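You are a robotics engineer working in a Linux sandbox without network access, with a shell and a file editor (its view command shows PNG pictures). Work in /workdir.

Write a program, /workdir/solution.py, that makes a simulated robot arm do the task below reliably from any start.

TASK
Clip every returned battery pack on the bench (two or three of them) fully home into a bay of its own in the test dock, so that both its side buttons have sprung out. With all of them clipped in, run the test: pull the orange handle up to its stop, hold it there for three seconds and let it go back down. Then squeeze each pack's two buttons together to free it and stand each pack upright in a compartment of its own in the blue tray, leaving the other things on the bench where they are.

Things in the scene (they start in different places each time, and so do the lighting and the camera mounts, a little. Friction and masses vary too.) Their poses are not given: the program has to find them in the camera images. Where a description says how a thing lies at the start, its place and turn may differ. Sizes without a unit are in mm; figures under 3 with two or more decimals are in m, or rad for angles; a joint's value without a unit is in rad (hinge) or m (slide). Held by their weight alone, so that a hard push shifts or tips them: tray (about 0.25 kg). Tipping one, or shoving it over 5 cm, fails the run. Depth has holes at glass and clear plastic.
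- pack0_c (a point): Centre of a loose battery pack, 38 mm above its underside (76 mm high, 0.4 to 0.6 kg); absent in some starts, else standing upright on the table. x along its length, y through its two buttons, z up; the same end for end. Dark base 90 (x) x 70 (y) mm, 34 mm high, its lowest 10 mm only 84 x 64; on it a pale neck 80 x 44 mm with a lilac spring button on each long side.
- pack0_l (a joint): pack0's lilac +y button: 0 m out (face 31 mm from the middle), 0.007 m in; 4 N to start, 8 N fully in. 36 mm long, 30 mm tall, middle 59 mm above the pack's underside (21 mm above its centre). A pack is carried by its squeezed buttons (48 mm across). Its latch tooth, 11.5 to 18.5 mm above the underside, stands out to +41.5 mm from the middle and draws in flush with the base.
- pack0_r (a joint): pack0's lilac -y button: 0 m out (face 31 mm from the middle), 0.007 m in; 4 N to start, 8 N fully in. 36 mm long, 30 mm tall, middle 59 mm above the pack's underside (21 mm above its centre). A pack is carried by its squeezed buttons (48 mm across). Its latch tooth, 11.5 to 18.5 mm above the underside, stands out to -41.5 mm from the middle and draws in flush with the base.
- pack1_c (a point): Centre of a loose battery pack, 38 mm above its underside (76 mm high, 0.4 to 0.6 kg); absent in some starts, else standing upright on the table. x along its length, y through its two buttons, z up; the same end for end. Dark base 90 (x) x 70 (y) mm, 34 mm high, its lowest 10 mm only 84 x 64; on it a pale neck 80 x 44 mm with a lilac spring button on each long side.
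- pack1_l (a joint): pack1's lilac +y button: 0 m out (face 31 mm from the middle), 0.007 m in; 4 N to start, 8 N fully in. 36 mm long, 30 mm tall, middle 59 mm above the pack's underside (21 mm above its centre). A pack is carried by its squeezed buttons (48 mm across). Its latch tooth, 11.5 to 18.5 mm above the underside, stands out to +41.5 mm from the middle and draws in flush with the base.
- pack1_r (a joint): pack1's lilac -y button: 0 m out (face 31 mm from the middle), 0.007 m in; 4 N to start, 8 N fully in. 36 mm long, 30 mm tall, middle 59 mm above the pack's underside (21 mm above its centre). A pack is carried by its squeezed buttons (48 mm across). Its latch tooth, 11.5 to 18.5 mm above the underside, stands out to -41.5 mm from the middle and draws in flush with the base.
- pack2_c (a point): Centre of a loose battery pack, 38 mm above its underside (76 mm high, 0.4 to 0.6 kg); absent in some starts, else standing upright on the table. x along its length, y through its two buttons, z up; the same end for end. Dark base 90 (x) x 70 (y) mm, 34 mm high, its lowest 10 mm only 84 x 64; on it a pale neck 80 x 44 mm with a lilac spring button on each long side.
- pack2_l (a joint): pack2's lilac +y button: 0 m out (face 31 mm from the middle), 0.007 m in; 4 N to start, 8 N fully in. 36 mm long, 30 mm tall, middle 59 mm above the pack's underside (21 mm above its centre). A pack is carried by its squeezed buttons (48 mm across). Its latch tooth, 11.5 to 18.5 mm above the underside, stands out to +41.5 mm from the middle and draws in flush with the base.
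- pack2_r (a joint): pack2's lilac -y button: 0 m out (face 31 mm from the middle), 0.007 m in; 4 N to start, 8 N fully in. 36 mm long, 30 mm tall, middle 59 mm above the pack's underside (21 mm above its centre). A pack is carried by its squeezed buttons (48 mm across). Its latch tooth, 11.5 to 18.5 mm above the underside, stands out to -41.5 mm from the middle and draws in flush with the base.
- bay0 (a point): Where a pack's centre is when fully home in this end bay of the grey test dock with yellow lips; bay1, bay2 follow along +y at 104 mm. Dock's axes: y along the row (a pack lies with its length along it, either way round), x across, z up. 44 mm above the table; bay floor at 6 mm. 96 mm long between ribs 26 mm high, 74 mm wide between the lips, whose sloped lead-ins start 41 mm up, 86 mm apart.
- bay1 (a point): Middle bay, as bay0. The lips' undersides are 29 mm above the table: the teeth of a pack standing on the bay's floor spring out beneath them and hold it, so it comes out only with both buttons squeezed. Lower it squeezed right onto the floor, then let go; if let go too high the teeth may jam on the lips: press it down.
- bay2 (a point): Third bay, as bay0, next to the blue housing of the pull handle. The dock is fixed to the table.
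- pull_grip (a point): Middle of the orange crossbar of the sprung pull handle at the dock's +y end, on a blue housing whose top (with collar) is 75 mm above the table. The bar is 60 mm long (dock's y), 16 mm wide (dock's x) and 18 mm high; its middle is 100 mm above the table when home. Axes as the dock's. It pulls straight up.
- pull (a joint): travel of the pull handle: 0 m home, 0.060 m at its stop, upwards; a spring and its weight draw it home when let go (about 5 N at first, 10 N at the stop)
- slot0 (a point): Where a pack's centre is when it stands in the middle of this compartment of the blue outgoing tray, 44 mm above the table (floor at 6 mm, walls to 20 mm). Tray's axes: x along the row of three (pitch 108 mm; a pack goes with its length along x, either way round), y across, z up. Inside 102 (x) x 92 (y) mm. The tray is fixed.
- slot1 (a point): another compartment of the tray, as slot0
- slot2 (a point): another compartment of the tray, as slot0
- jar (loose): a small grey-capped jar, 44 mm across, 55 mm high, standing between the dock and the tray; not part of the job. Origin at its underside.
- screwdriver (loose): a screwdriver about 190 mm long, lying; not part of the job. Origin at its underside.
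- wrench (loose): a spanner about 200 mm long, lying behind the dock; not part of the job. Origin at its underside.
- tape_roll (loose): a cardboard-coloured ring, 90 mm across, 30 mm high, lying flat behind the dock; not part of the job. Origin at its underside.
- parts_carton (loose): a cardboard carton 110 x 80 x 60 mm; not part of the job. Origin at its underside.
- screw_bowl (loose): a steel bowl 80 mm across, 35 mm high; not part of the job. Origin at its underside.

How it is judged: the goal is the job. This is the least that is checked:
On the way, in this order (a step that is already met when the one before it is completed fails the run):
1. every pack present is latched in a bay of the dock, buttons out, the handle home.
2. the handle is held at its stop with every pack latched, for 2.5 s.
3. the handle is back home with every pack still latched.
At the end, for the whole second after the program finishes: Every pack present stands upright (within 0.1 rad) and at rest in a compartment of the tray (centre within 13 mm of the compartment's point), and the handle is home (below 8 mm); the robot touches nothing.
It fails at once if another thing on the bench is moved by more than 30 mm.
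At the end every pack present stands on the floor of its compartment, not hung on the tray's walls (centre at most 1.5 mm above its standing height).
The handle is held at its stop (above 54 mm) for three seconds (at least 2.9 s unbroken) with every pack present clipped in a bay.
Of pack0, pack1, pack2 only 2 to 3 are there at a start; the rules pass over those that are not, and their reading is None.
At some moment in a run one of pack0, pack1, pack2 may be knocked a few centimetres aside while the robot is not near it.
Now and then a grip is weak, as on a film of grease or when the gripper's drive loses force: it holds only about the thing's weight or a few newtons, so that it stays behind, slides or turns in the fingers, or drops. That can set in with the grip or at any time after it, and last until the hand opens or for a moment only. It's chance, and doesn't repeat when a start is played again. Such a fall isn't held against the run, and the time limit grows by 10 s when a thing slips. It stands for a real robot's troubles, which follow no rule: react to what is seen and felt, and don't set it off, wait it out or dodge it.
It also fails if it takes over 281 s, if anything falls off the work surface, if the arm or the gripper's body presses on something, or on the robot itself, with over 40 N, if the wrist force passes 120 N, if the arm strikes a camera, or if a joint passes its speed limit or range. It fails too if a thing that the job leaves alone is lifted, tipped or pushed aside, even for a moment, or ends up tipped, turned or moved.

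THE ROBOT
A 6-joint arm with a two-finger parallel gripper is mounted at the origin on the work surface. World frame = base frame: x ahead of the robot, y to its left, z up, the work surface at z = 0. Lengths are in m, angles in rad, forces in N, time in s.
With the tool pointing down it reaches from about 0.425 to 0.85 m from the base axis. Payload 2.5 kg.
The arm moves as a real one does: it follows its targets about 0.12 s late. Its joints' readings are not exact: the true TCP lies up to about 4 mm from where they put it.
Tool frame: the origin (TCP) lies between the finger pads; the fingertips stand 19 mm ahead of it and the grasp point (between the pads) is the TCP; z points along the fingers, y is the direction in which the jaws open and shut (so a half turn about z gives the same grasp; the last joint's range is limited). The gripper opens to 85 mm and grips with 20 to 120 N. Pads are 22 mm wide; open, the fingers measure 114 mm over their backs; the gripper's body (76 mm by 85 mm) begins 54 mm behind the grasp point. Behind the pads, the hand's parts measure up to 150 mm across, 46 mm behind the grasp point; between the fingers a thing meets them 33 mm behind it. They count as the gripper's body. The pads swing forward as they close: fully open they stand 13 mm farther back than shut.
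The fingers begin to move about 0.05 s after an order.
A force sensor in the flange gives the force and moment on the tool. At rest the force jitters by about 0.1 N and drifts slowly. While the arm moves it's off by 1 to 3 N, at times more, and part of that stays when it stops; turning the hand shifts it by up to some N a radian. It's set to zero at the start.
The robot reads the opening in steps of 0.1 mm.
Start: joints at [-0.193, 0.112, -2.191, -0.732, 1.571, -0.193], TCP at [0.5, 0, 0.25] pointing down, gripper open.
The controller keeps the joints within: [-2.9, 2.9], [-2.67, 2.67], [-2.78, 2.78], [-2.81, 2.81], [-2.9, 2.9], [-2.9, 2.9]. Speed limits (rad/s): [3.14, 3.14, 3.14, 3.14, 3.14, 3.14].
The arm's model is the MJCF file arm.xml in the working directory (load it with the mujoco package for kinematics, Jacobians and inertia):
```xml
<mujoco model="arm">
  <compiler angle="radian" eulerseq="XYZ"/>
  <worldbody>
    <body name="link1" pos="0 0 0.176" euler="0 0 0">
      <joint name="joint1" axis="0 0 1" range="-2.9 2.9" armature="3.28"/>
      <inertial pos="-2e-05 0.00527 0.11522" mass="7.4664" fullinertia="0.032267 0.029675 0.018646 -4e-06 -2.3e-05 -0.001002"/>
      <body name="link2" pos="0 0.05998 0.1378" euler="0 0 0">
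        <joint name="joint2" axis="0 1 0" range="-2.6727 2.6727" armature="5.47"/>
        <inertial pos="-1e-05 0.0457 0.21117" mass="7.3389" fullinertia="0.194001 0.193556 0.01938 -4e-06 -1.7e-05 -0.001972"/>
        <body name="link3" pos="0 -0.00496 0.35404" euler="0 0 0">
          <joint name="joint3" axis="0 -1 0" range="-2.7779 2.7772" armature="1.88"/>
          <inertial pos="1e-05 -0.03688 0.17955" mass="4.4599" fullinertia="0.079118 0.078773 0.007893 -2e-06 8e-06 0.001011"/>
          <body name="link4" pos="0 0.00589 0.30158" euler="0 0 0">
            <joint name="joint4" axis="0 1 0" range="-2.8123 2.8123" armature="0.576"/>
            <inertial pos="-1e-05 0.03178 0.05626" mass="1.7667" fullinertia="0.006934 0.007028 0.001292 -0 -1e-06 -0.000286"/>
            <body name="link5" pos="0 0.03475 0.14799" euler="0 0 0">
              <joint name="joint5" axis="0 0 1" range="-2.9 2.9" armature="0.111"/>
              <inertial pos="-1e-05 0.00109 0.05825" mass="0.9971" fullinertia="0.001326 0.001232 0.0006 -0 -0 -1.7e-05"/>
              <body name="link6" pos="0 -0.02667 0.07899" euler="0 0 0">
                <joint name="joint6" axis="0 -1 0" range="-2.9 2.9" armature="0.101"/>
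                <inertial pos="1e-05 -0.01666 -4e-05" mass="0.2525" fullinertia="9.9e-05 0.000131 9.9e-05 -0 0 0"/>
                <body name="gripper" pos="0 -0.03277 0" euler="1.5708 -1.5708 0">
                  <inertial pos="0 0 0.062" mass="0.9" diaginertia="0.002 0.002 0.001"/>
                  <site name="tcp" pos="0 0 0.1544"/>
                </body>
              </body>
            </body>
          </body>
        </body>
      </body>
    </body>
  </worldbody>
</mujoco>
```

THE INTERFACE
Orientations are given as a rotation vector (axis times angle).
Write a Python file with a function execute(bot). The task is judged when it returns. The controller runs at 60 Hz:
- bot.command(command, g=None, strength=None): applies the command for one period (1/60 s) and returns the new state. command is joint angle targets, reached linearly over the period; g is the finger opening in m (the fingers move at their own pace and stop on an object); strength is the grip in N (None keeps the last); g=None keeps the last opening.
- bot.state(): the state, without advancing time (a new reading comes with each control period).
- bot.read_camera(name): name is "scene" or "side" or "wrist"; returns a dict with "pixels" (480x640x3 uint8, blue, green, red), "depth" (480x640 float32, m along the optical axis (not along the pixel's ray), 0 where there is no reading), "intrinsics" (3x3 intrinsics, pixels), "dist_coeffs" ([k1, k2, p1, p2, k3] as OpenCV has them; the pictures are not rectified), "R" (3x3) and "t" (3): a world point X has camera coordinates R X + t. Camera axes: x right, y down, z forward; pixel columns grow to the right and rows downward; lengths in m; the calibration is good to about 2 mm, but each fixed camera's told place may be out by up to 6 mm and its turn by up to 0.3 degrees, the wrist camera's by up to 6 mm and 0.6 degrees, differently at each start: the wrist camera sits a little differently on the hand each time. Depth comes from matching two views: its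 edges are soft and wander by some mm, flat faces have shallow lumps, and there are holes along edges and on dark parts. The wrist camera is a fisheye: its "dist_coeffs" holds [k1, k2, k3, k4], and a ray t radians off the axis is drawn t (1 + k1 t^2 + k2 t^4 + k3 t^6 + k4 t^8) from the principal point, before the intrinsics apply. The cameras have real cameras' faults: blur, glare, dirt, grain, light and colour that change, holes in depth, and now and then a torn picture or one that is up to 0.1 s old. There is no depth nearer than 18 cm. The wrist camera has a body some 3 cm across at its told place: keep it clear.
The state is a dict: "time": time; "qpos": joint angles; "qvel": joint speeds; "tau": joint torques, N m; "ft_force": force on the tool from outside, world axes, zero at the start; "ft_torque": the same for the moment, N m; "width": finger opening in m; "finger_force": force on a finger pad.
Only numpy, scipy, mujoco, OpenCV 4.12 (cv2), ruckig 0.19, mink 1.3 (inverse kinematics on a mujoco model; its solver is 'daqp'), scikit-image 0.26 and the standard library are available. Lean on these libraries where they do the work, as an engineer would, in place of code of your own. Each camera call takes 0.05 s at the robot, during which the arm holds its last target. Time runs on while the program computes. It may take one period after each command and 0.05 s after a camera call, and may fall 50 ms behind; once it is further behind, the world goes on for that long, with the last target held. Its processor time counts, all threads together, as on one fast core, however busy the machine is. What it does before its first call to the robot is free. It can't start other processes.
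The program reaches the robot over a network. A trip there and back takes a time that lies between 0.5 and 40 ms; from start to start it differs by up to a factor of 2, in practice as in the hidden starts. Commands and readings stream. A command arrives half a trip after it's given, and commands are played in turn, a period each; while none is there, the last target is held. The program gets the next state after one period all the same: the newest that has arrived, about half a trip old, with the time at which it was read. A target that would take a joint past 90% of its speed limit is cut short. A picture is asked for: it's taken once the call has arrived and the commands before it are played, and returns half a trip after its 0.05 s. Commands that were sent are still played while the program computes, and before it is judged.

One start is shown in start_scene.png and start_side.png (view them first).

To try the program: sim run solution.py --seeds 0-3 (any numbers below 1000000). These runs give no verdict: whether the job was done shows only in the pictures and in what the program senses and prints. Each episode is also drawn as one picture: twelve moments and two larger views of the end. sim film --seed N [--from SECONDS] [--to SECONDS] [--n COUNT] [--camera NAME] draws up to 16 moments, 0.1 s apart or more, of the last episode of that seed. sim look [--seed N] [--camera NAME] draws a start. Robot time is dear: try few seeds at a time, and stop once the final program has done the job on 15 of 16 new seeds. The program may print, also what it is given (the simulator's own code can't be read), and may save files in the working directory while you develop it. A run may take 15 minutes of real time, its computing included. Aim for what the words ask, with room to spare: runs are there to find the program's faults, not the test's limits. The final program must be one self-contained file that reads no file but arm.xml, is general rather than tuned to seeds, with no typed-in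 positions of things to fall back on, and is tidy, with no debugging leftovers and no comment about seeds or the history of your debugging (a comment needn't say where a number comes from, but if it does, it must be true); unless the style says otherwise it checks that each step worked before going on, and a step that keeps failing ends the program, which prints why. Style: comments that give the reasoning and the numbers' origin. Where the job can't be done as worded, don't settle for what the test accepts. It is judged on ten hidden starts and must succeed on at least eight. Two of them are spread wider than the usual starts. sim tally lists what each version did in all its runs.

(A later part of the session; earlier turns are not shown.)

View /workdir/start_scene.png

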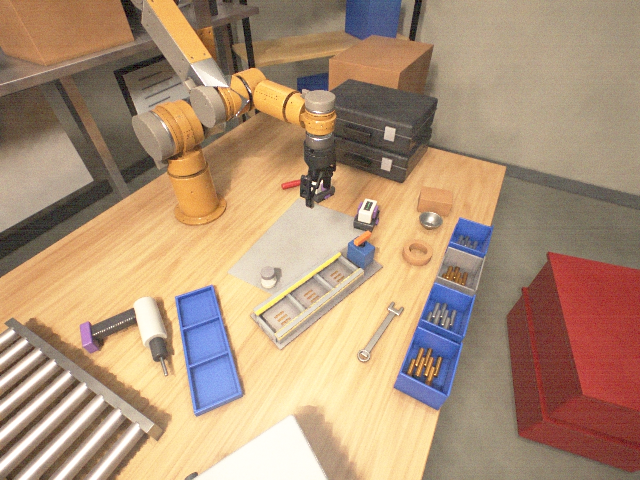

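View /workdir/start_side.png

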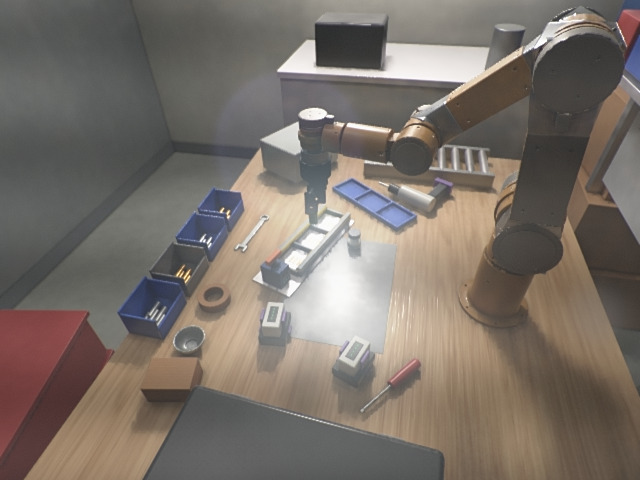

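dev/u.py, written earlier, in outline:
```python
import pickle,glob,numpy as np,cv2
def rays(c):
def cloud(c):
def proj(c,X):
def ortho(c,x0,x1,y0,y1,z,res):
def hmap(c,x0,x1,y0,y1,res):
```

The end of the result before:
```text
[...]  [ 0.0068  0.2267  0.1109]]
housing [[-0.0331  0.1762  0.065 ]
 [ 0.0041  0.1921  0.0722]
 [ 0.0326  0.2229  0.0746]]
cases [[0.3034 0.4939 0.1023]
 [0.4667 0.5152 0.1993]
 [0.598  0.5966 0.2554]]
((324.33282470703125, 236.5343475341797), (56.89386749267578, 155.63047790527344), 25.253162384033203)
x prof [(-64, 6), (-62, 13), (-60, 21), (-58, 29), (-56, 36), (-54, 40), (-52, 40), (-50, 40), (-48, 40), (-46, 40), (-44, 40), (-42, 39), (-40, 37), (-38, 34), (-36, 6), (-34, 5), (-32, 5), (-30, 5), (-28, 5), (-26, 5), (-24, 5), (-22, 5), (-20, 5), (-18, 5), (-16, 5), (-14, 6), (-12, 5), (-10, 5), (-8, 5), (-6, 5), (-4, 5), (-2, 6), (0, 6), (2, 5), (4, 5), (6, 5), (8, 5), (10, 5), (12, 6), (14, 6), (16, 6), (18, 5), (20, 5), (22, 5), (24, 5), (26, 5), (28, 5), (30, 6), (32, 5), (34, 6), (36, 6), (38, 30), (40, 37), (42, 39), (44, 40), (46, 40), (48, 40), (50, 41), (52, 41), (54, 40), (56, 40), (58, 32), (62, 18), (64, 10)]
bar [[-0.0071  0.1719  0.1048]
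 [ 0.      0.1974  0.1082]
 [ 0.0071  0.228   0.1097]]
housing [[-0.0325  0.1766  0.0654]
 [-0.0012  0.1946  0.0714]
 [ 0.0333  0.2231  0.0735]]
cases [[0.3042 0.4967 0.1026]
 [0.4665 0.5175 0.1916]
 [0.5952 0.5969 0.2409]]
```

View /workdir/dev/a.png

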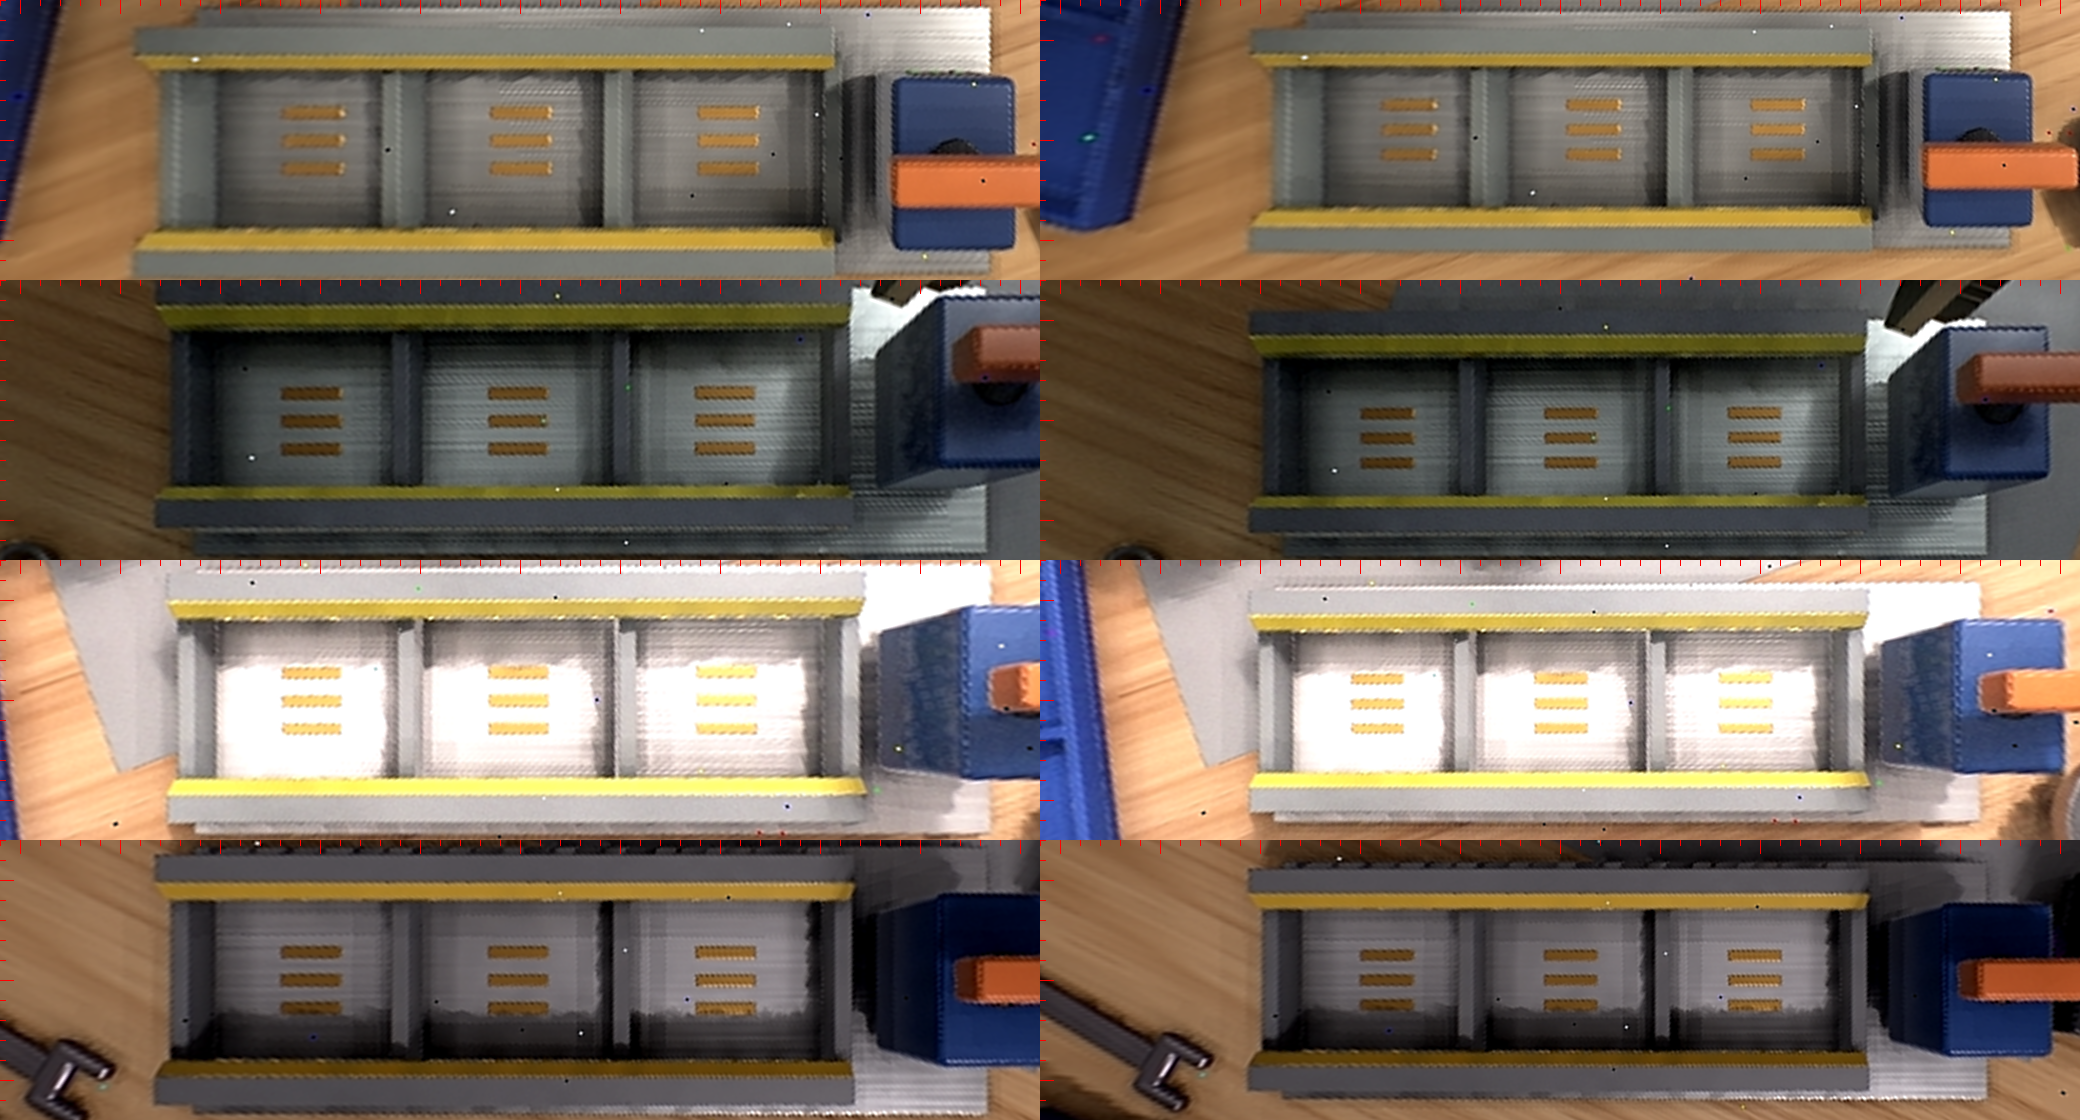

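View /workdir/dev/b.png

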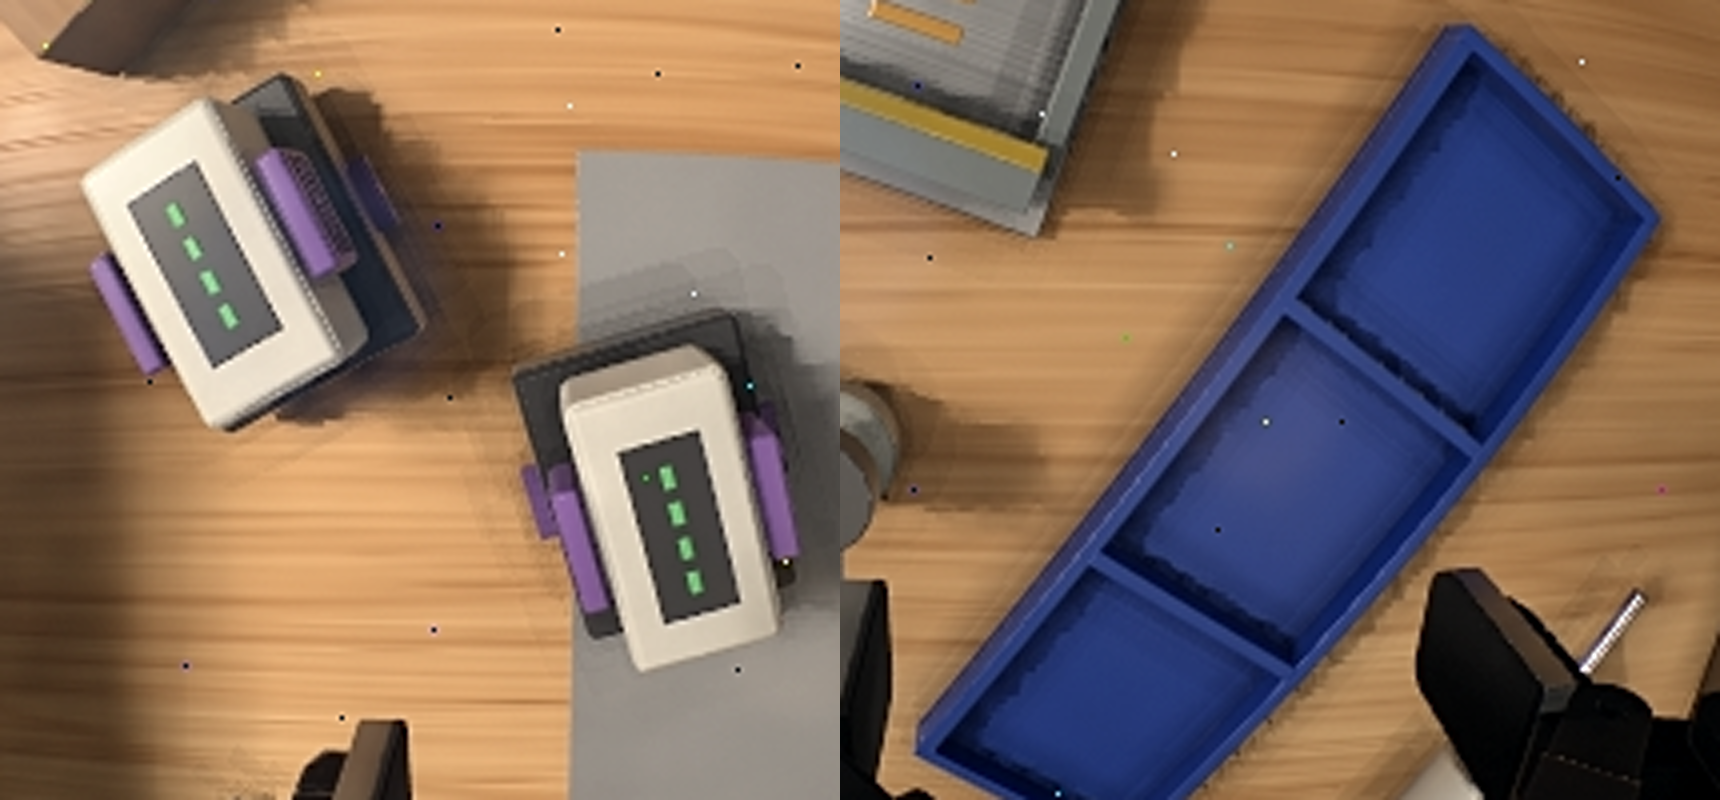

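```bash
cd /workdir; cat > dev/p1.py <<'E'
"""Clip the returned battery packs into the test dock, run the test, and move them to the tray.

Only the wrist camera is used: it rides on the hand, so most of the arm's position
error drops out of what it measures. Things are found roughly by their heights, which
do not depend on the light, and then exactly by their colour edges. Every contact is
made by feel, and every step is checked before the next one starts.

Lengths are in m, angles in rad, forces in N. A "frame" is a 4x4 homogeneous matrix.
"""
from collections import namedtuple
from itertools import product

import cv2
import mink
import mujoco
import numpy as np
from ruckig import InputParameter, Ruckig, Trajectory
from scipy.optimize import least_squares
from scipy.spatial.transform import Rotation

cv2.setNumThreads(1)  # All threads' time is charged, so more of them gain nothing.

# ---------------------------------------------------------------- sizes

# From the task description.
DT = 1 / 60
PACK_HEIGHT = 0.076
SQUEEZED = 0.048      # across the pressed buttons
FLOOR = 0.006         # of the bays and of the compartments
BAY_PITCH = 0.104
SLOT_PITCH = 0.108
BAR_HEIGHT = 0.100    # middle of the handle's bar when home
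BAR_WIDTH = 0.016
STROKE = 0.060
# Measured in wrist-camera pictures.
BAR_OFFSET = 0.200    # from the middle bay along the dock

# Weights on (blue, green, red) that make a colour stand out from what borders it.
YELLOW, BLUE, ORANGE = (-1, .5, .5), (1, 0, -1), (-1, 0, 1)
LILAC, PALE, DARK = (.5, -1, .5), (.33, .33, .33), (-.33, -.33, -.33)


class Mishap(Exception):
    """A step did not work; it can be tried again."""


class GiveUp(Exception):
    """The job cannot be finished."""


# ---------------------------------------------------------------- frames

def frame(x=0., y=0., z=0., rx=0., ry=0., rz=0.):
    """Frame at (x, y, z), turned by the rotation vector (rx, ry, rz)."""
    f = np.eye(4)
    f[:3, :3] = cv2.Rodrigues(np.array([rx, ry, rz], float))[0]
    f[:3, 3] = x, y, z
    return f


def apply(f, points):
    return points @ f[:3, :3].T + f[:3, 3]


def yaw_of(f):
    return np.arctan2(f[1, 0], f[0, 0])


def tilt_of(f):
    return np.arccos(min(f[2, 2], 1.))


def lean(up):
    """The x and y of the rotation vector that takes the vertical to `up`."""
    return Rotation.align_vectors([up], [[0, 0, 1]])[0].as_rotvec()[:2]


def gap(a, b):
    """Horizontal distance between two frames."""
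    return np.linalg.norm(a[:2, 3] - b[:2, 3])


def span(half, step):
    return np.linspace(-half, half, 2 * round(half / step) + 1)


def patch(half_x, half_y, x=0., y=0., z=0., step=0.002):
    """Points that fill a level rectangle."""
    return np.array([(x + u, y + v, z) for u in span(half_x, step) for v in span(half_y, step)])


# ---------------------------------------------------------------- colour-edge models

def side(middle, inward, half_length, colour):
    """Samples of a straight level edge, as rows of (point, inward direction, colour weights).

    The colour lies on the inward side. Corners are left out, since blur rounds them.
    """
    along = np.array([-inward[1], inward[0], 0.])
    return np.array([[*(middle + s * along), *inward, 0., *colour]
                     for s in span(half_length - 0.002, 0.003)])


def outline(half_x, half_y, colour, x=0., y=0., z=0.):
    return np.vstack([side((x + s * half_x, y, z), (-s, 0), half_y, colour) for s in (-1, 1)]
                     + [side((x, y + s * half_y, z), (0, -s), half_x, colour) for s in (-1, 1)])


# Sizes that the task does not give (label, contacts, lips' length, tray's rim) were
# measured in wrist-camera pictures. Origins: the middle of the pack's top, of the bar's
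# top, and the table under the middle of the dock and of the tray.
LABEL_EDGES = outline(0.025, 0.011, DARK)
PACK_EDGES = np.vstack([LABEL_EDGES, outline(0.040, 0.022, PALE, z=-0.001)])
DOCK_EDGES = np.vstack(
    [outline(0.003, 0.015, YELLOW, 0.014 * i, BAY_PITCH * j, 0.0065)
     for i, j in product((-1, 0, 1), repeat=2)]
    + [side((s * 0.044, 0, 0.041), (-s, 0), 0.150, YELLOW)[::2] for s in (-1, 1)])
TRAY_EDGES = outline(0.165, 0.052, BLUE, z=0.020)
BAR_EDGES = outline(0.008, 0.030, ORANGE)


# ---------------------------------------------------------------- one picture

class View:
    """A wrist-camera picture. `mount` corrects the camera's told place on the hand."""

    rays = None  # The same for every picture, so worked out once.

    def __init__(self, shot, mount):
        self.K, self.k = np.array(shot["intrinsics"]), np.array(shot["dist_coeffs"])
        self.told = np.eye(4)
        self.told[:3, :3], self.told[:3, 3] = shot["R"].T, -shot["R"].T @ shot["t"]
        self.camera = self.told @ mount
        self.depth = shot["depth"]
        # The median removes stuck pixels, the blur grain.
        self.image = cv2.GaussianBlur(cv2.medianBlur(shot["pixels"], 3).astype("f4"), (0, 0), 0.7)
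        # The part of the picture that the hand does not cover, as seen in pictures.
        self.clear = np.zeros(self.depth.shape, "f4")
        self.clear[4:302, 4:-4] = self.clear[:365, 305:400] = 1

    def project(self, points, camera=None):
        """Pixels of world points, by the fisheye formula in the task description."""
        p = apply(np.linalg.inv(self.camera if camera is None else camera), points)
        r = np.hypot(p[..., 0], p[..., 1]) + 1e-12
        t = np.arctan2(r, p[..., 2])
        drawn = t * np.polyval([*self.k[::-1], 1], t * t)
        return p[..., :2] * (drawn / r)[..., None] * self.K.diagonal()[:2] + self.K[:2, 2]

    def sample(self, pixels, image=None):
        return cv2.remap(self.image if image is None else image,
                         np.atleast_3d(pixels).astype("f4"), None, cv2.INTER_LINEAR)

    def scan(self):
        """Turn the depth into world points, with heights counted from the table as seen."""
        if View.rays is None:
            pixels = np.indices(self.depth.shape[::-1], float).T.reshape(-1, 1, 2)
            flat = cv2.fisheye.undistortPoints(pixels, self.K, self.k).reshape(*self.depth.shape, 2)
            View.rays = np.dstack([flat, np.ones(self.depth.shape)]).astype("f4")
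        depth = cv2.medianBlur(self.depth, 3)
        # Beyond 68 degrees off the axis (tangent 2.5) the depth is too coarse to use.
        valid = (depth > 0) & (np.abs(View.rays).max(axis=2) < 2.5)
        cloud = cv2.transform(View.rays * depth[..., None], self.camera[:3])
        # Soft depth edges hang in the air like steep curtains; their slope gives them away.
        du, dv = (cv2.Sobel(cloud, cv2.CV_32F, i, 1 - i, ksize=5) for i in (1, 0))
        normal = np.cross(du, dv)
        self.facing_up = (np.abs(normal[..., 2]) > 0.6 * np.linalg.norm(normal, axis=2))[valid]
        self.points, self.colours = cloud[valid].astype(float), self.image[valid]

        # The table is the commonest surface near z = 0; trim a plane fit down to it.
        design = np.c_[self.points[:, :2] - self.camera[:2, 3], np.ones(len(self.points))]
        near = np.flatnonzero(np.hypot(design[:, 0], design[:, 1]) < 0.35)[::10]
        plane = np.zeros(3)
        for band in (0.015, 0.006, 0.003, 0.002, 0.002):
            on = near[np.abs(self.points[near, 2] - design[near] @ plane) < band]
            plane = np.linalg.lstsq(design[on], self.points[on, 2], rcond=None)[0]
        self.points[:, 2] -= design @ plane
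        self.camera[2, 3] -= plane[2]
        return self

    def search(self, edges, guess, shifts):
        """Of the frames `guess @ frame(*shift)`, the one with most contrast across its edges."""
        frames = guess @ np.array([frame(*s) for s in shifts])
        edges = edges[::2]
        contrast = 0
        for sign in (1, -1):
            probes = edges[:, :3] + sign * 0.002 * edges[:, 3:6]
            pixels = self.project(probes @ frames[:, :3, :3].mT + frames[:, None, :3, 3])
            contrast += sign * (self.sample(pixels) * edges[:, 6:]).sum(axis=2)
        # The root makes many faint edges count for more than a few glaring ones.
        score = np.sign(contrast) * np.sqrt(np.abs(contrast)) * self.sample(pixels, self.clear)
        return frames[score.sum(axis=1).argmax()]

    def match(self, edges, f, reach):
        """Look for each edge sample within `reach` pixels of where frame `f` puts it.

        Returns the model points found, their pixels, the edge normals there, and the
        number of samples that were in sight.
        """
        pixels = self.project(apply(f, edges[:, :3]))
        along = np.cross(edges[:, 3:6], (0, 0, 1))
        tangent = self.project(apply(f, edges[:, :3] + 0.001 * along)) - pixels
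        inward = self.project(apply(f, edges[:, :3] + 0.001 * edges[:, 3:6])) - pixels
        normal = tangent[:, ::-1] * (1, -1) / np.linalg.norm(tangent, axis=1)[:, None]
        normal *= np.sign((normal * inward).sum(axis=1))[:, None]

        steps = span(reach + 1, 0.5)
        line = pixels[:, None] + steps[:, None] * normal[:, None]
        profile = (self.sample(line) * edges[:, None, 6:]).sum(axis=2)
        slope = profile[:, 2:] - profile[:, :-2]
        peak = slope.argmax(axis=1)
        inner = peak.clip(1, slope.shape[1] - 2)
        a, b, c = (slope[np.arange(len(edges)), inner + i] for i in (-1, 0, 1))
        offset = steps[inner + 1] + 0.25 * (c - a) / np.maximum(2 * b - a - c, 1e-6)
        in_sight = self.sample(line, self.clear).min(axis=1) > 0.5
        found = in_sight & (peak == inner) & (b > 2.5)  # Grey levels per pixel: above the grain.
        return (edges[found, :3], (pixels + offset[:, None] * normal)[found], normal[found],
                in_sight.sum())

    def misfit(self, matches, f, camera=None):
        points, pixels, normals, _ = matches
        return ((self.project(apply(f, points), camera) - pixels) * normals).sum(axis=1)

    def fit(self, edges, f, free=(0, 1, 5)):
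        """Fit frame `f` to the picture; `free` lists the arguments of frame() that may vary.

        Returns the frame and its support: the share of edge samples that agree within a
        pixel. At least a third of the model counts as in sight, so a glimpse proves little.
        """
        basis = np.eye(6)[list(free)]
        for reach in (4, 2.5, 2):
            matches = self.match(edges, f, reach)
            if len(matches[0]) < 10:
                return f, 0.
            # The weak pull to zero only steadies what the picture leaves open.
            result = least_squares(lambda x: np.r_[self.misfit(matches, f @ frame(*x @ basis)), 10 * x],
                                   np.zeros(len(free)), loss="soft_l1", f_scale=0.3, max_nfev=12)
            f = f @ frame(*result.x @ basis)
        return f, (np.abs(self.misfit(matches, f)) < 1).sum() / max(matches[3], len(edges) / 3)

    def locate(self, edges, guess, reach, turn=0.):
        """Find a thing that lies within `reach` and `turn` of the guess, in the guess's plane."""
        slides = span(reach, 0.002)
        shifts = [(x, y, 0, 0, 0, a) for x, y, a in product(slides, slides, span(turn, turn / 3 or 1))]
        return self.fit(edges, self.search(edges, guess, shifts))

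    def locate_pack(self, guess):
        """Frame of the top of the pack near `guess`, or None: plane by depth, place by colour."""
        local = apply(np.linalg.inv(guess), self.points)
        top = self.points[(np.abs(local[:, 0]) < 0.034) & (np.abs(local[:, 1]) < 0.018)
                          & (self.points[:, 2] > 0.050) & self.facing_up]
        if len(top) < 60:
            return None
        design = np.c_[top[:, :2] - guess[:2, 3], np.ones(len(top))]
        dx, dy, z = least_squares(lambda w: design @ w - top[:, 2], (0, 0, np.median(top[:, 2])),
                                  loss="cauchy", f_scale=0.001).x
        f = frame(*guess[:2, 3], z, *lean((-dx, -dy, 1))) @ frame(rz=yaw_of(guess))
        f, support = self.locate(PACK_EDGES, f, 0.010, 0.2)
        return f if support > 0.6 else None

    def buttons_out(self, pack):
        """How far from the pack's middle the lilac of each button's top reaches."""
        reach = np.arange(0.024, 0.036, 0.00025)
        faces = []
        for sign in (-1, 1):
            probes = np.array([[(x, sign * y, -0.002) for y in reach] for x in span(0.012, 0.002)])
            lilac = (self.sample(self.project(apply(pack, probes))) @ LILAC).mean(axis=0)
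            faces.append(reach[np.gradient(lilac).argmin()])
        return np.array(faces)


def calibrate(views, docks):
    """Fit the camera's mount and the dock's frame to views that differ only in joint 6.

    The camera then circles the tool's axis, so the errors of the other joints are the same
    in every view and cannot be mistaken for an error of the mount. The dock is held at
    table height, which settles the camera's height on the hand.
    """
    matches = [view.match(DOCK_EDGES, dock, 2) for view, dock in zip(views, docks)]
    start = frame(*docks[0][:2, 3], rz=yaw_of(docks[0]))

    def unpack(x):
        return frame(*x[:6]), start @ frame(x[6], x[7], 0, *x[8:])

    def misfit(x):
        mount, dock = unpack(x)
        # A roll of the camera about the tool's axis looks just like a turn of the dock;
        # the last term keeps that roll as told.
        roll = (views[0].told[:3, :3] @ x[3:6])[2]
        return np.concatenate([v.misfit(m, dock, v.told @ mount) for v, m in zip(views, matches)]
                              + [[1000 * roll]])

    result = least_squares(misfit, np.zeros(11), loss="soft_l1", f_scale=0.3)
    return *unpack(result.x), np.median(np.abs(result.fun))


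# ---------------------------------------------------------------- the bench from above

class Map:
    """Heights and colours of the bench on a grid, merged from scanned views."""

    CELL = 0.004
    CORNER = np.array([0.1, -0.8])
    SHAPE = (225, 400)  # Takes in all that the arm can reach in front of it.

    def __init__(self, views):
        points = np.vstack([v.points for v in views])
        up = np.concatenate([v.facing_up for v in views])
        blue, _, red = np.vstack([v.colours for v in views]).T
        self.cell_of = np.ravel_multi_index(self.cells(points), self.SHAPE)
        self.z, self.up, self.blue = points[:, 2], up, blue > 1.25 * red + 3
        self.height = np.zeros(self.SHAPE, "f4")
        np.maximum.at(self.height.ravel(), self.cell_of[up], self.z[up])
        self.height = cv2.medianBlur(self.height, 3)

    def cells(self, points):
        index = np.rint((points[..., :2] - self.CORNER) / self.CELL).astype(int)
        return tuple(index[..., i].clip(0, self.SHAPE[i] - 1) for i in (0, 1))

    def share(self, chosen, among=None):
        """Per cell, the share of the depth points that are `chosen`; 0 where nothing was seen."""
        def count(which):
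            total = np.bincount(self.cell_of, which, np.prod(self.SHAPE))
            return cv2.GaussianBlur(total.reshape(self.SHAPE).astype("f4"), (0, 0), 0.7)
        among = np.ones(len(chosen), bool) if among is None else among
        return count(chosen & among) / (count(among) + 0.05)

    def level(self, z, tolerance):
        return self.share(np.abs(self.z - z) < tolerance)

    def correlate(self, parts, turns):
        """Best score and turn per cell for a template: a list of (points, evidence map)."""
        half = int(max(np.linalg.norm(p, axis=1).max() for p, _ in parts) / self.CELL) + 2
        scores = np.zeros((len(turns), *self.SHAPE), "f4")
        for score, turn in zip(scores, turns):
            for points, evidence in parts:
                kernel = np.zeros((2 * half + 1,) * 2, "f4")
                i, j, _ = (np.rint(apply(frame(rz=turn), points) / self.CELL).astype(int) + half).T
                np.add.at(kernel, (i, j), 1 / len(points) / len(parts))
                score += cv2.filter2D(evidence, -1, kernel, borderType=cv2.BORDER_CONSTANT)
        # Whatever belongs to the job is within the arm's reach of 0.425 to 0.85 m.
        radius = np.linalg.norm(np.indices(self.SHAPE).T * self.CELL + self.CORNER, axis=2).T
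        return scores.max(axis=0) * ((radius > 0.33) & (radius < 0.88)), turns[scores.argmax(axis=0)]

    def peak(self, score, turn):
        cell = np.unravel_index(score.argmax(), self.SHAPE)
        return frame(*(self.CORNER + np.array(cell) * self.CELL), rz=turn[cell]), score[cell]

    def find_dock(self):
        lips = np.vstack([patch(0.006, 0.150, x=s * 0.048) for s in (-1, 1)])
        floors = np.vstack([patch(0.030, 0.040, y=i * BAY_PITCH) for i in (-1, 0, 1)])
        ribs = np.vstack([patch(0.030, 0.002, y=(i - 1.5) * BAY_PITCH) for i in range(4)])
        housing = patch(0.030, 0.020, y=BAR_OFFSET)
        parts = [(lips, self.level(0.040, 0.007)), (floors, self.level(FLOOR, 0.007)),
                 (ribs, self.level(0.024, 0.008)), (housing, self.level(0.088, 0.028))]
        return self.peak(*self.correlate(parts, np.radians(np.arange(-180, 180, 4))))

    def find_tray(self):
        walls = np.vstack([patch(0.163, 0.002, y=s * 0.049) for s in (-1, 1)]
                          + [patch(0.002, 0.046, x=(i - 1.5) * SLOT_PITCH) for i in range(4)])
        floors = np.vstack([patch(0.044, 0.038, x=i * SLOT_PITCH) for i in (-1, 0, 1)])
        low_blue = self.share(self.blue & (self.z < 0.028))
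        parts = [(walls, self.level(0.018, 0.007)), (floors, self.level(FLOOR, 0.005)),
                 (patch(0.163, 0.050), low_blue), (outline(0.175, 0.062, BLUE)[:, :3], 1 - low_blue)]
        return self.peak(*self.correlate(parts, np.radians(np.arange(-90, 90, 3))))

    def find_tops(self):
        """Frames of raised faces the size of a pack's top, best first."""
        # 64 mm lies between the carton (60) and a pack's top (76).
        raised = self.share((self.z > 0.064) & (self.z < 0.16), self.up)
        parts = [(patch(0.036, 0.018), raised), (outline(0.050, 0.038, PALE)[:, :3], 1 - raised)]
        score, turn = self.correlate(parts, np.radians(np.arange(-90, 90, 10)))
        tops = []
        while (best := self.peak(score, turn))[1] > 0.72:
            tops.append(best[0])
            # Two packs' middles cannot be nearer than their 70 mm width.
            i, j = self.cells(best[0][:3, 3])
            cv2.circle(score, (int(j), int(i)), round(0.06 / self.CELL), 0, -1)
        return tops
E
cat > dev/t1.py <<'E'
from u import caps
import time
exec(open('dev/p1.py').read())
np.set_printoptions(precision=4,suppress=True,linewidth=150)
def P(f): return np.r_[f[:3,3],yaw_of(f),tilt_of(f)]
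def dims(v,E,f):
    pts,pix,n,_=v.match(E,f,3); 
    out={}
    idx=[np.flatnonzero((E[:,:3]==p).all(1))[0] for p in pts]; e=E[idx]
    r=v.misfit((pts,pix,n,0),f); sc=((v.project(apply(f,pts+.001*e[:,3:6]))-v.project(apply(f,pts)))*n).sum(1)
    for ee,x in zip(e,r/sc): out.setdefault((round(ee[2],4).item(),int(ee[3]),int(ee[4])),[]).append(x)
    return {k:round(float(np.median(x)),1) for k,x in out.items()}
for o in caps:
    t=time.process_time();vs=[View(c,np.eye(4)).scan() for c in o[3:7]];t1=time.process_time()
    m=Map(vs);t2=time.process_time();d,s=m.find_dock();t3=time.process_time();tr,s2=m.find_tray();t4=time.process_time();tops=m.find_tops();t5=time.process_time()
    print('times',np.diff([t,t1,t2,t3,t4,t5]));print('dock',P(d),s,'tray',P(tr),s2)
    for v in vs:
        f,s=v.locate(DOCK_EDGES,d,.01,.045);print('  dock',P(f),round(s,2),dims(v,DOCK_EDGES,f))
    f,s=vs[3].locate(TRAY_EDGES,tr,.01,.045);print('  tray',P(f),round(s,2),dims(vs[3],TRAY_EDGES,f))
    for tp in tops:
        print(' top',P(tp))
        for v in vs:
            t=time.process_time();f=v.locate_pack(tp)
            if f is not None: print('    ',P(f),round(v.fit(PACK_EDGES,f)[1],2),v.buttons_out(f),round(time.process_time()-t,2),list(dims(v,PACK_EDGES,f).values()))
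E
OMP_NUM_THREADS=1 python dev/t1.py
```

```text
times [0.2212 0.0633 1.3678 0.8086 0.1519]
dock [ 0.624  -0.132   0.     -0.3491  0.    ] 0.9126628 tray [ 0.412 -0.352  0.    -0.576  0.   ] 0.8937456
  dock [ 0.6224 -0.1326  0.     -0.3502  0.    ] 1.0 {(0.0065, 1, 0): 0.4, (0.0065, -1, 0): 0.6, (0.0065, 0, 1): -1.0, (0.0065, 0, -1): -1.0, (0.041, 1, 0): -0.2, (0.041, -1, 0): -0.8}
  dock [ 0.6214 -0.1299  0.     -0.3519  0.    ] 0.91 {(0.0065, 1, 0): 0.5, (0.0065, -1, 0): 0.8, (0.0065, 0, 1): 0.0, (0.0065, 0, -1): -0.0, (0.041, 1, 0): 0.4, (0.041, -1, 0): -0.3}
  dock [ 0.6221 -0.1312  0.     -0.3507  0.    ] 1.0 {(0.0065, 1, 0): 0.2, (0.0065, -1, 0): 0.1, (0.0065, 0, 1): -0.5, (0.0065, 0, -1): -0.3, (0.041, 1, 0): -0.8, (0.041, -1, 0): -1.0}
  dock [ 0.6218 -0.1336  0.     -0.3501  0.    ] 0.82 {(0.0065, 1, 0): 0.0, (0.0065, -1, 0): 0.0, (0.0065, 0, 1): -0.2, (0.0065, 0, -1): -0.2, (0.041, 1, 0): -1.0, (0.041, -1, 0): -1.4}
  tray [ 0.4176 -0.3494  0.     -0.6262  0.    ] 0.49 {(0.02, 1, 0): -0.8, (0.02, -1, 0): 0.0, (0.02, 0, 1): 2.3, (0.02, 0, -1): 1.6}
 top [0.548  0.328  0.     0.5236 0.    ]
     [0.5483 0.3233 0.0759 0.4632 0.0219] 0.73 [0.032  0.0303] 0.03 [0.2, -0.1, 0.4, 0.1, -2.2, -2.7, -2.2, -1.5]
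     [0.5484 0.3228 0.0759 0.4571 0.0032] 0.67 [0.032 0.029] 0.04 [-0.1, -0.7, 0.0, -0.3, -2.3, -2.1, -2.4, -1.7]
     [0.5479 0.3128 0.0748 0.469  0.0237] 0.83 [0.0353 0.0343] 0.03 [-0.5, -1.3, -2.5, -6.4, -2.0, -1.4, -0.3, -0.4]
 top [ 0.512   0.004   0.     -0.6981  0.    ]
     [ 0.5125  0.0028  0.0757 -0.6232  0.0117] 0.81 [0.03  0.031] 0.03 [-0.1, -0.5, 0.4, -0.8, -1.1, -0.5, -1.5, 0.3]
     [ 0.5111  0.0051  0.0755 -0.6297  0.006 ] 0.89 [0.0298 0.0348] 0.03 [-0.2, 0.2, 0.9, -1.0, -0.2, -1.8, -1.7, 0.2]
 top [0.476 0.204 0.    0.    0.   ]
     [0.4779 0.2016 0.0757 0.2946 0.011 ] 0.61 [0.031 0.029] 0.04 [-0.1, -0.9, -0.1, -0.3, -2.8, -0.6, -2.3, -2.1]
     [0.476  0.2046 0.0758 0.2937 0.0025] 0.72 [0.03   0.0313] 0.04 [-0.2, -0.1, -0.2, -0.2, -3.1, -0.2, -2.1, -0.3]
     [0.4769 0.2025 0.0756 0.2797 0.0132] 0.82 [0.0318 0.0273] 0.03 [0.2, 0.6, -0.9, -0.3, -1.4, -2.0]
     [0.4782 0.1943 0.0753 0.3077 0.0159] 0.76 [0.035  0.0313] 0.05 [-0.5, -0.8, -0.4, -4.6, -3.2, -2.1, -2.3, -1.5]
 top [ 0.692   0.06    0.     -0.3491  0.    ]
 top [ 0.716  -0.508   0.     -0.3491  0.    ]
 top [0.564  0.516  0.     0.1745 0.    ]
 top [ 0.636  -0.608   0.      1.0472  0.    ]
times [0.131  0.0466 1.3176 0.8356 0.1559]
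dock [ 0.576  -0.056   0.      0.4189  0.    ] 0.8763107 tray [ 0.404  -0.368   0.     -0.6283  0.    ] 0.89504087
  dock [ 0.5772 -0.0572  0.      0.3827  0.    ] 1.0 {(0.0065, 1, 0): 0.1, (0.0065, -1, 0): 0.2, (0.0065, 0, 1): -1.0, (0.0065, 0, -1): -0.8, (0.041, 1, 0): -0.8, (0.041, -1, 0): -1.0}
  dock [ 0.578  -0.0537  0.      0.3838  0.    ] 0.92 {(0.0065, 1, 0): 0.1, (0.0065, -1, 0): 0.1, (0.0065, 0, 1): -2.3, (0.0065, 0, -1): -0.2, (0.041, 1, 0): -1.0, (0.041, -1, 0): -1.4}
  dock [ 0.5774 -0.0575  0.      0.3832  0.    ] 0.83 {(0.0065, 1, 0): 0.0, (0.0065, -1, 0): 0.1, (0.0065, 0, 1): -0.6, (0.0065, 0, -1): -0.4, (0.041, 1, 0): -0.9, (0.041, -1, 0): -1.3}
  dock [ 0.575  -0.0601  0.      0.3826  0.    ] 1.0 {(0.0065, 1, 0): -0.1, (0.0065, -1, 0): -0.1, (0.0065, 0, 1): -0.5, (0.0065, 0, -1): -0.6, (0.041, 1, 0): -0.6, (0.041, -1, 0): -1.2}
  tray [ 0.4019 -0.3628  0.     -0.6339  0.    ] 0.99 {(0.02, -1, 0): 0.0, (0.02, 0, 1): -0.2, (0.02, 0, -1): -0.1}
 top [ 0.408   0.308   0.     -0.5236  0.    ]
     [ 0.4087  0.3075  0.0755 -0.5761  0.0083] 0.85 [0.033 0.03 ] 0.03 [-1.0, 0.2, -0.3, 0.0, -1.9, -1.6, -1.2, -2.3]
     [ 0.4067  0.3032  0.0751 -0.5767  0.0128] 0.89 [0.0355 0.031 ] 0.03 [-4.5, -0.1, -1.6, -4.8, -0.4, 0.0, -0.1]
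 top [0.5    0.132  0.     0.3491 0.    ]
 top [ 0.396  -0.184   0.      0.6981  0.    ]
     [ 0.3994 -0.1794  0.0755  0.732   0.0082] 0.96 [0.0308 0.0305] 0.03 [0.0, -0.2, 0.3, -0.8, -2.8, 0.1, -1.4, -0.6]
     [ 0.4022 -0.1716  0.0754  0.7221  0.0122] 0.98 [0.0313 0.0338] 0.03 [-2.6, 0.8, -1.3, 0.3, -0.6, 0.4]
 top [ 0.724  -0.496   0.     -0.3491  0.    ]
 top [0.56  0.516 0.    0.    0.   ]
times [0.1224 0.0385 1.2915 0.8135 0.1559]
dock [ 0.612   0.016   0.     -0.3491  0.    ] 0.8754484 tray [ 0.476  -0.28    0.     -0.2094  0.    ] 0.9046643
  dock [ 0.6108  0.0179  0.     -0.3284  0.    ] 1.0 {(0.0065, 1, 0): 0.3, (0.0065, -1, 0): 0.1, (0.0065, 0, 1): -1.0, (0.0065, 0, -1): -0.3, (0.041, 1, 0): -1.1, (0.041, -1, 0): -0.5}
  dock [ 0.6108  0.0202  0.     -0.3319  0.    ] 0.98 {(0.0065, 1, 0): 0.3, (0.0065, -1, 0): 0.2, (0.0065, 0, 1): -0.4, (0.0065, 0, -1): -0.1, (0.041, 1, 0): -0.8, (0.041, -1, 0): -1.0}
  dock [ 0.6107  0.0169  0.     -0.3272  0.    ] 0.9 {(0.0065, 1, 0): -0.2, (0.0065, -1, 0): -0.2, (0.0065, 0, 1): -0.0, (0.0065, 0, -1): -0.1, (0.041, 1, 0): -1.3, (0.041, -1, 0): -0.8}
  dock [ 0.6089  0.0159  0.     -0.3251  0.    ] 0.99 {(0.0065, 1, 0): -0.1, (0.0065, -1, 0): -0.2, (0.0065, 0, 1): -0.5, (0.0065, 0, -1): -0.4, (0.041, 1, 0): -0.9, (0.041, -1, 0): -0.6}
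  tray [ 0.4745 -0.2802  0.     -0.1941  0.    ] 1.0 {(0.02, 1, 0): -0.3, (0.02, -1, 0): -0.1, (0.02, 0, 1): -0.1, (0.02, 0, -1): -0.2}
 top [ 0.468   0.068   0.     -1.5708  0.    ]
     [ 0.4686  0.0694  0.0758 -1.7396  0.0021] 0.67 [0.0303 0.0308] 0.04 [-0.4, -0.1, -0.1, -0.0, -0.8, -1.7, -1.6, -2.2]
     [ 0.47    0.0718  0.0756 -1.741   0.0102] 0.69 [0.03   0.0303] 0.04 [-1.6, 0.2, -0.3, -0.4, -0.0, -1.7, -1.2, -1.5]
     [ 0.466   0.0697  0.0756 -1.7291  0.0195] 0.83 [0.0263 0.0343] 0.03 [-1.2, -0.2, -0.6, -0.2, 1.8, 0.7, -1.5, -1.0]
 top [ 0.42   -0.116   0.      1.3963  0.    ]
     [ 0.4209 -0.1157  0.0757  1.3195  0.0033] 0.69 [0.0318 0.03  ] 0.03 [0.1, -0.9, -0.1, -0.2, -2.3, -0.3, -1.9, -1.6]
     [ 0.4226 -0.1098  0.0754  1.3355  0.0046] 0.94 [0.0313 0.0295] 0.03 [-0.3, -1.8, 0.3, -2.1, -0.1, -0.5]
     [ 0.4169 -0.1178  0.0759  1.3304  0.0155] 0.75 [0.0325 0.0285] 0.03 [-0.0, 0.9, -0.3]
 top [ 0.676   0.212   0.     -0.3491  0.    ]
 top [ 0.72   -0.504   0.     -0.1745  0.    ]
times [0.1285 0.0396 1.3484 0.8621 0.1553]
dock [ 0.652  -0.024   0.      0.4189  0.    ] 0.8923222 tray [ 0.452  -0.316   0.     -0.9948  0.    ] 0.8979531
  dock [ 0.6501 -0.0262  0.      0.4401  0.    ] 0.98 {(0.0065, 1, 0): 0.1, (0.0065, -1, 0): 0.2, (0.0065, 0, 1): -0.8, (0.0065, 0, -1): -0.6, (0.041, 1, 0): -0.7, (0.041, -1, 0): -1.4}
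  dock [ 0.6499 -0.0236  0.      0.4406  0.    ] 0.83 {(0.0065, 1, 0): -0.0, (0.0065, -1, 0): 0.0, (0.0065, 0, 1): -2.3, (0.0065, 0, -1): -0.8, (0.041, 1, 0): -1.0, (0.041, -1, 0): -1.8}
  dock [ 0.6501 -0.0268  0.      0.4406  0.    ] 0.83 {(0.0065, 1, 0): -0.1, (0.0065, -1, 0): -0.1, (0.0065, 0, 1): -0.4, (0.0065, 0, -1): -0.1, (0.041, 1, 0): -0.8, (0.041, -1, 0): -1.5}
  dock [ 0.6486 -0.029   0.      0.441   0.    ] 0.99 {(0.0065, 1, 0): 0.1, (0.0065, -1, 0): 0.3, (0.0065, 0, 1): -0.7, (0.0065, 0, -1): -0.5, (0.041, 1, 0): -0.3, (0.041, -1, 0): -1.4}
  tray [ 0.4547 -0.3126  0.     -1.0212  0.    ] 0.58 {(0.02, 1, 0): -0.9, (0.02, -1, 0): -0.0, (0.02, 0, 1): 2.7, (0.02, 0, -1): 0.6}
 top [0.512 0.248 0.    0.    0.   ]
     [0.5114 0.246  0.0758 0.2446 0.0184] 0.85 [0.0323 0.0303] 0.04 [-0.0, -0.5, 0.0, 0.1, -2.8, -0.6, -0.8, -1.5]
     [0.5119 0.2466 0.0759 0.241  0.0017] 0.74 [0.0303 0.031 ] 0.04 [0.4, -0.7, -0.1, -0.1, -2.2, 0.1, -1.1, -0.6]
     [0.511  0.2455 0.0757 0.2405 0.0121] 0.9 [0.0323 0.0305] 0.04 [-0.2, 0.1, 0.2, 0.5, -1.0, -1.3]
     [0.5102 0.2443 0.0754 0.282  0.0042] 0.84 [0.0358 0.0358] 0.04 [-0.2, -0.3, -0.9, -3.5, -0.3, -1.3, 0.6, 3.3]
 top [ 0.54   -0.132   0.      0.5236  0.    ]
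     [ 0.5411 -0.1303  0.0756  0.5536  0.0066] 0.65 [0.03  0.032] 0.04 [1.2, -1.9, -0.1, -0.5, -0.9, 4.9, -2.1, -0.6]
     [ 0.5401 -0.1257  0.0755  0.5614  0.0065] 0.98 [0.03   0.0335] 0.03 [0.4, -1.0, 0.4, -0.9, -1.4, -0.1, -1.3, 0.3]
     [ 0.5401 -0.1312  0.0758  0.558   0.0011] 0.69 [0.0298 0.032 ] 0.04 [0.1, -0.6, -0.1, -0.3, -2.4, -0.1, -2.0, -0.3]
     [ 0.538  -0.1335  0.0758  0.5579  0.0035] 0.67 [0.0305 0.0298] 0.04 [-0.7, 0.5, -0.0, -0.0, -2.8, -0.5, -0.6, -1.6]
 top [0.42 0.36 0.   0.   0.  ]
     [0.4199 0.3585 0.0756 0.1394 0.0042] 0.86 [0.033  0.0315] 0.03 [1.8, -2.7, -0.1, -0.0, -1.0, 1.8, -0.9, -1.4]
     [0.4294 0.3602 0.0761 0.1183 0.017 ] 0.65 [0.031  0.0298] 0.04 [0.5, 0.0, -0.3, -0.2, -0.7, -1.5]
     [0.4176 0.3555 0.0753 0.187  0.0372] 0.89 [0.0345 0.0325] 0.03 [-1.1, -2.1, -3.9, -5.4, 0.1, 1.7, 1.1]
 top [0.564  0.156  0.     0.3491 0.    ]
 top [ 0.724  -0.5     0.     -0.5236  0.    ]
```

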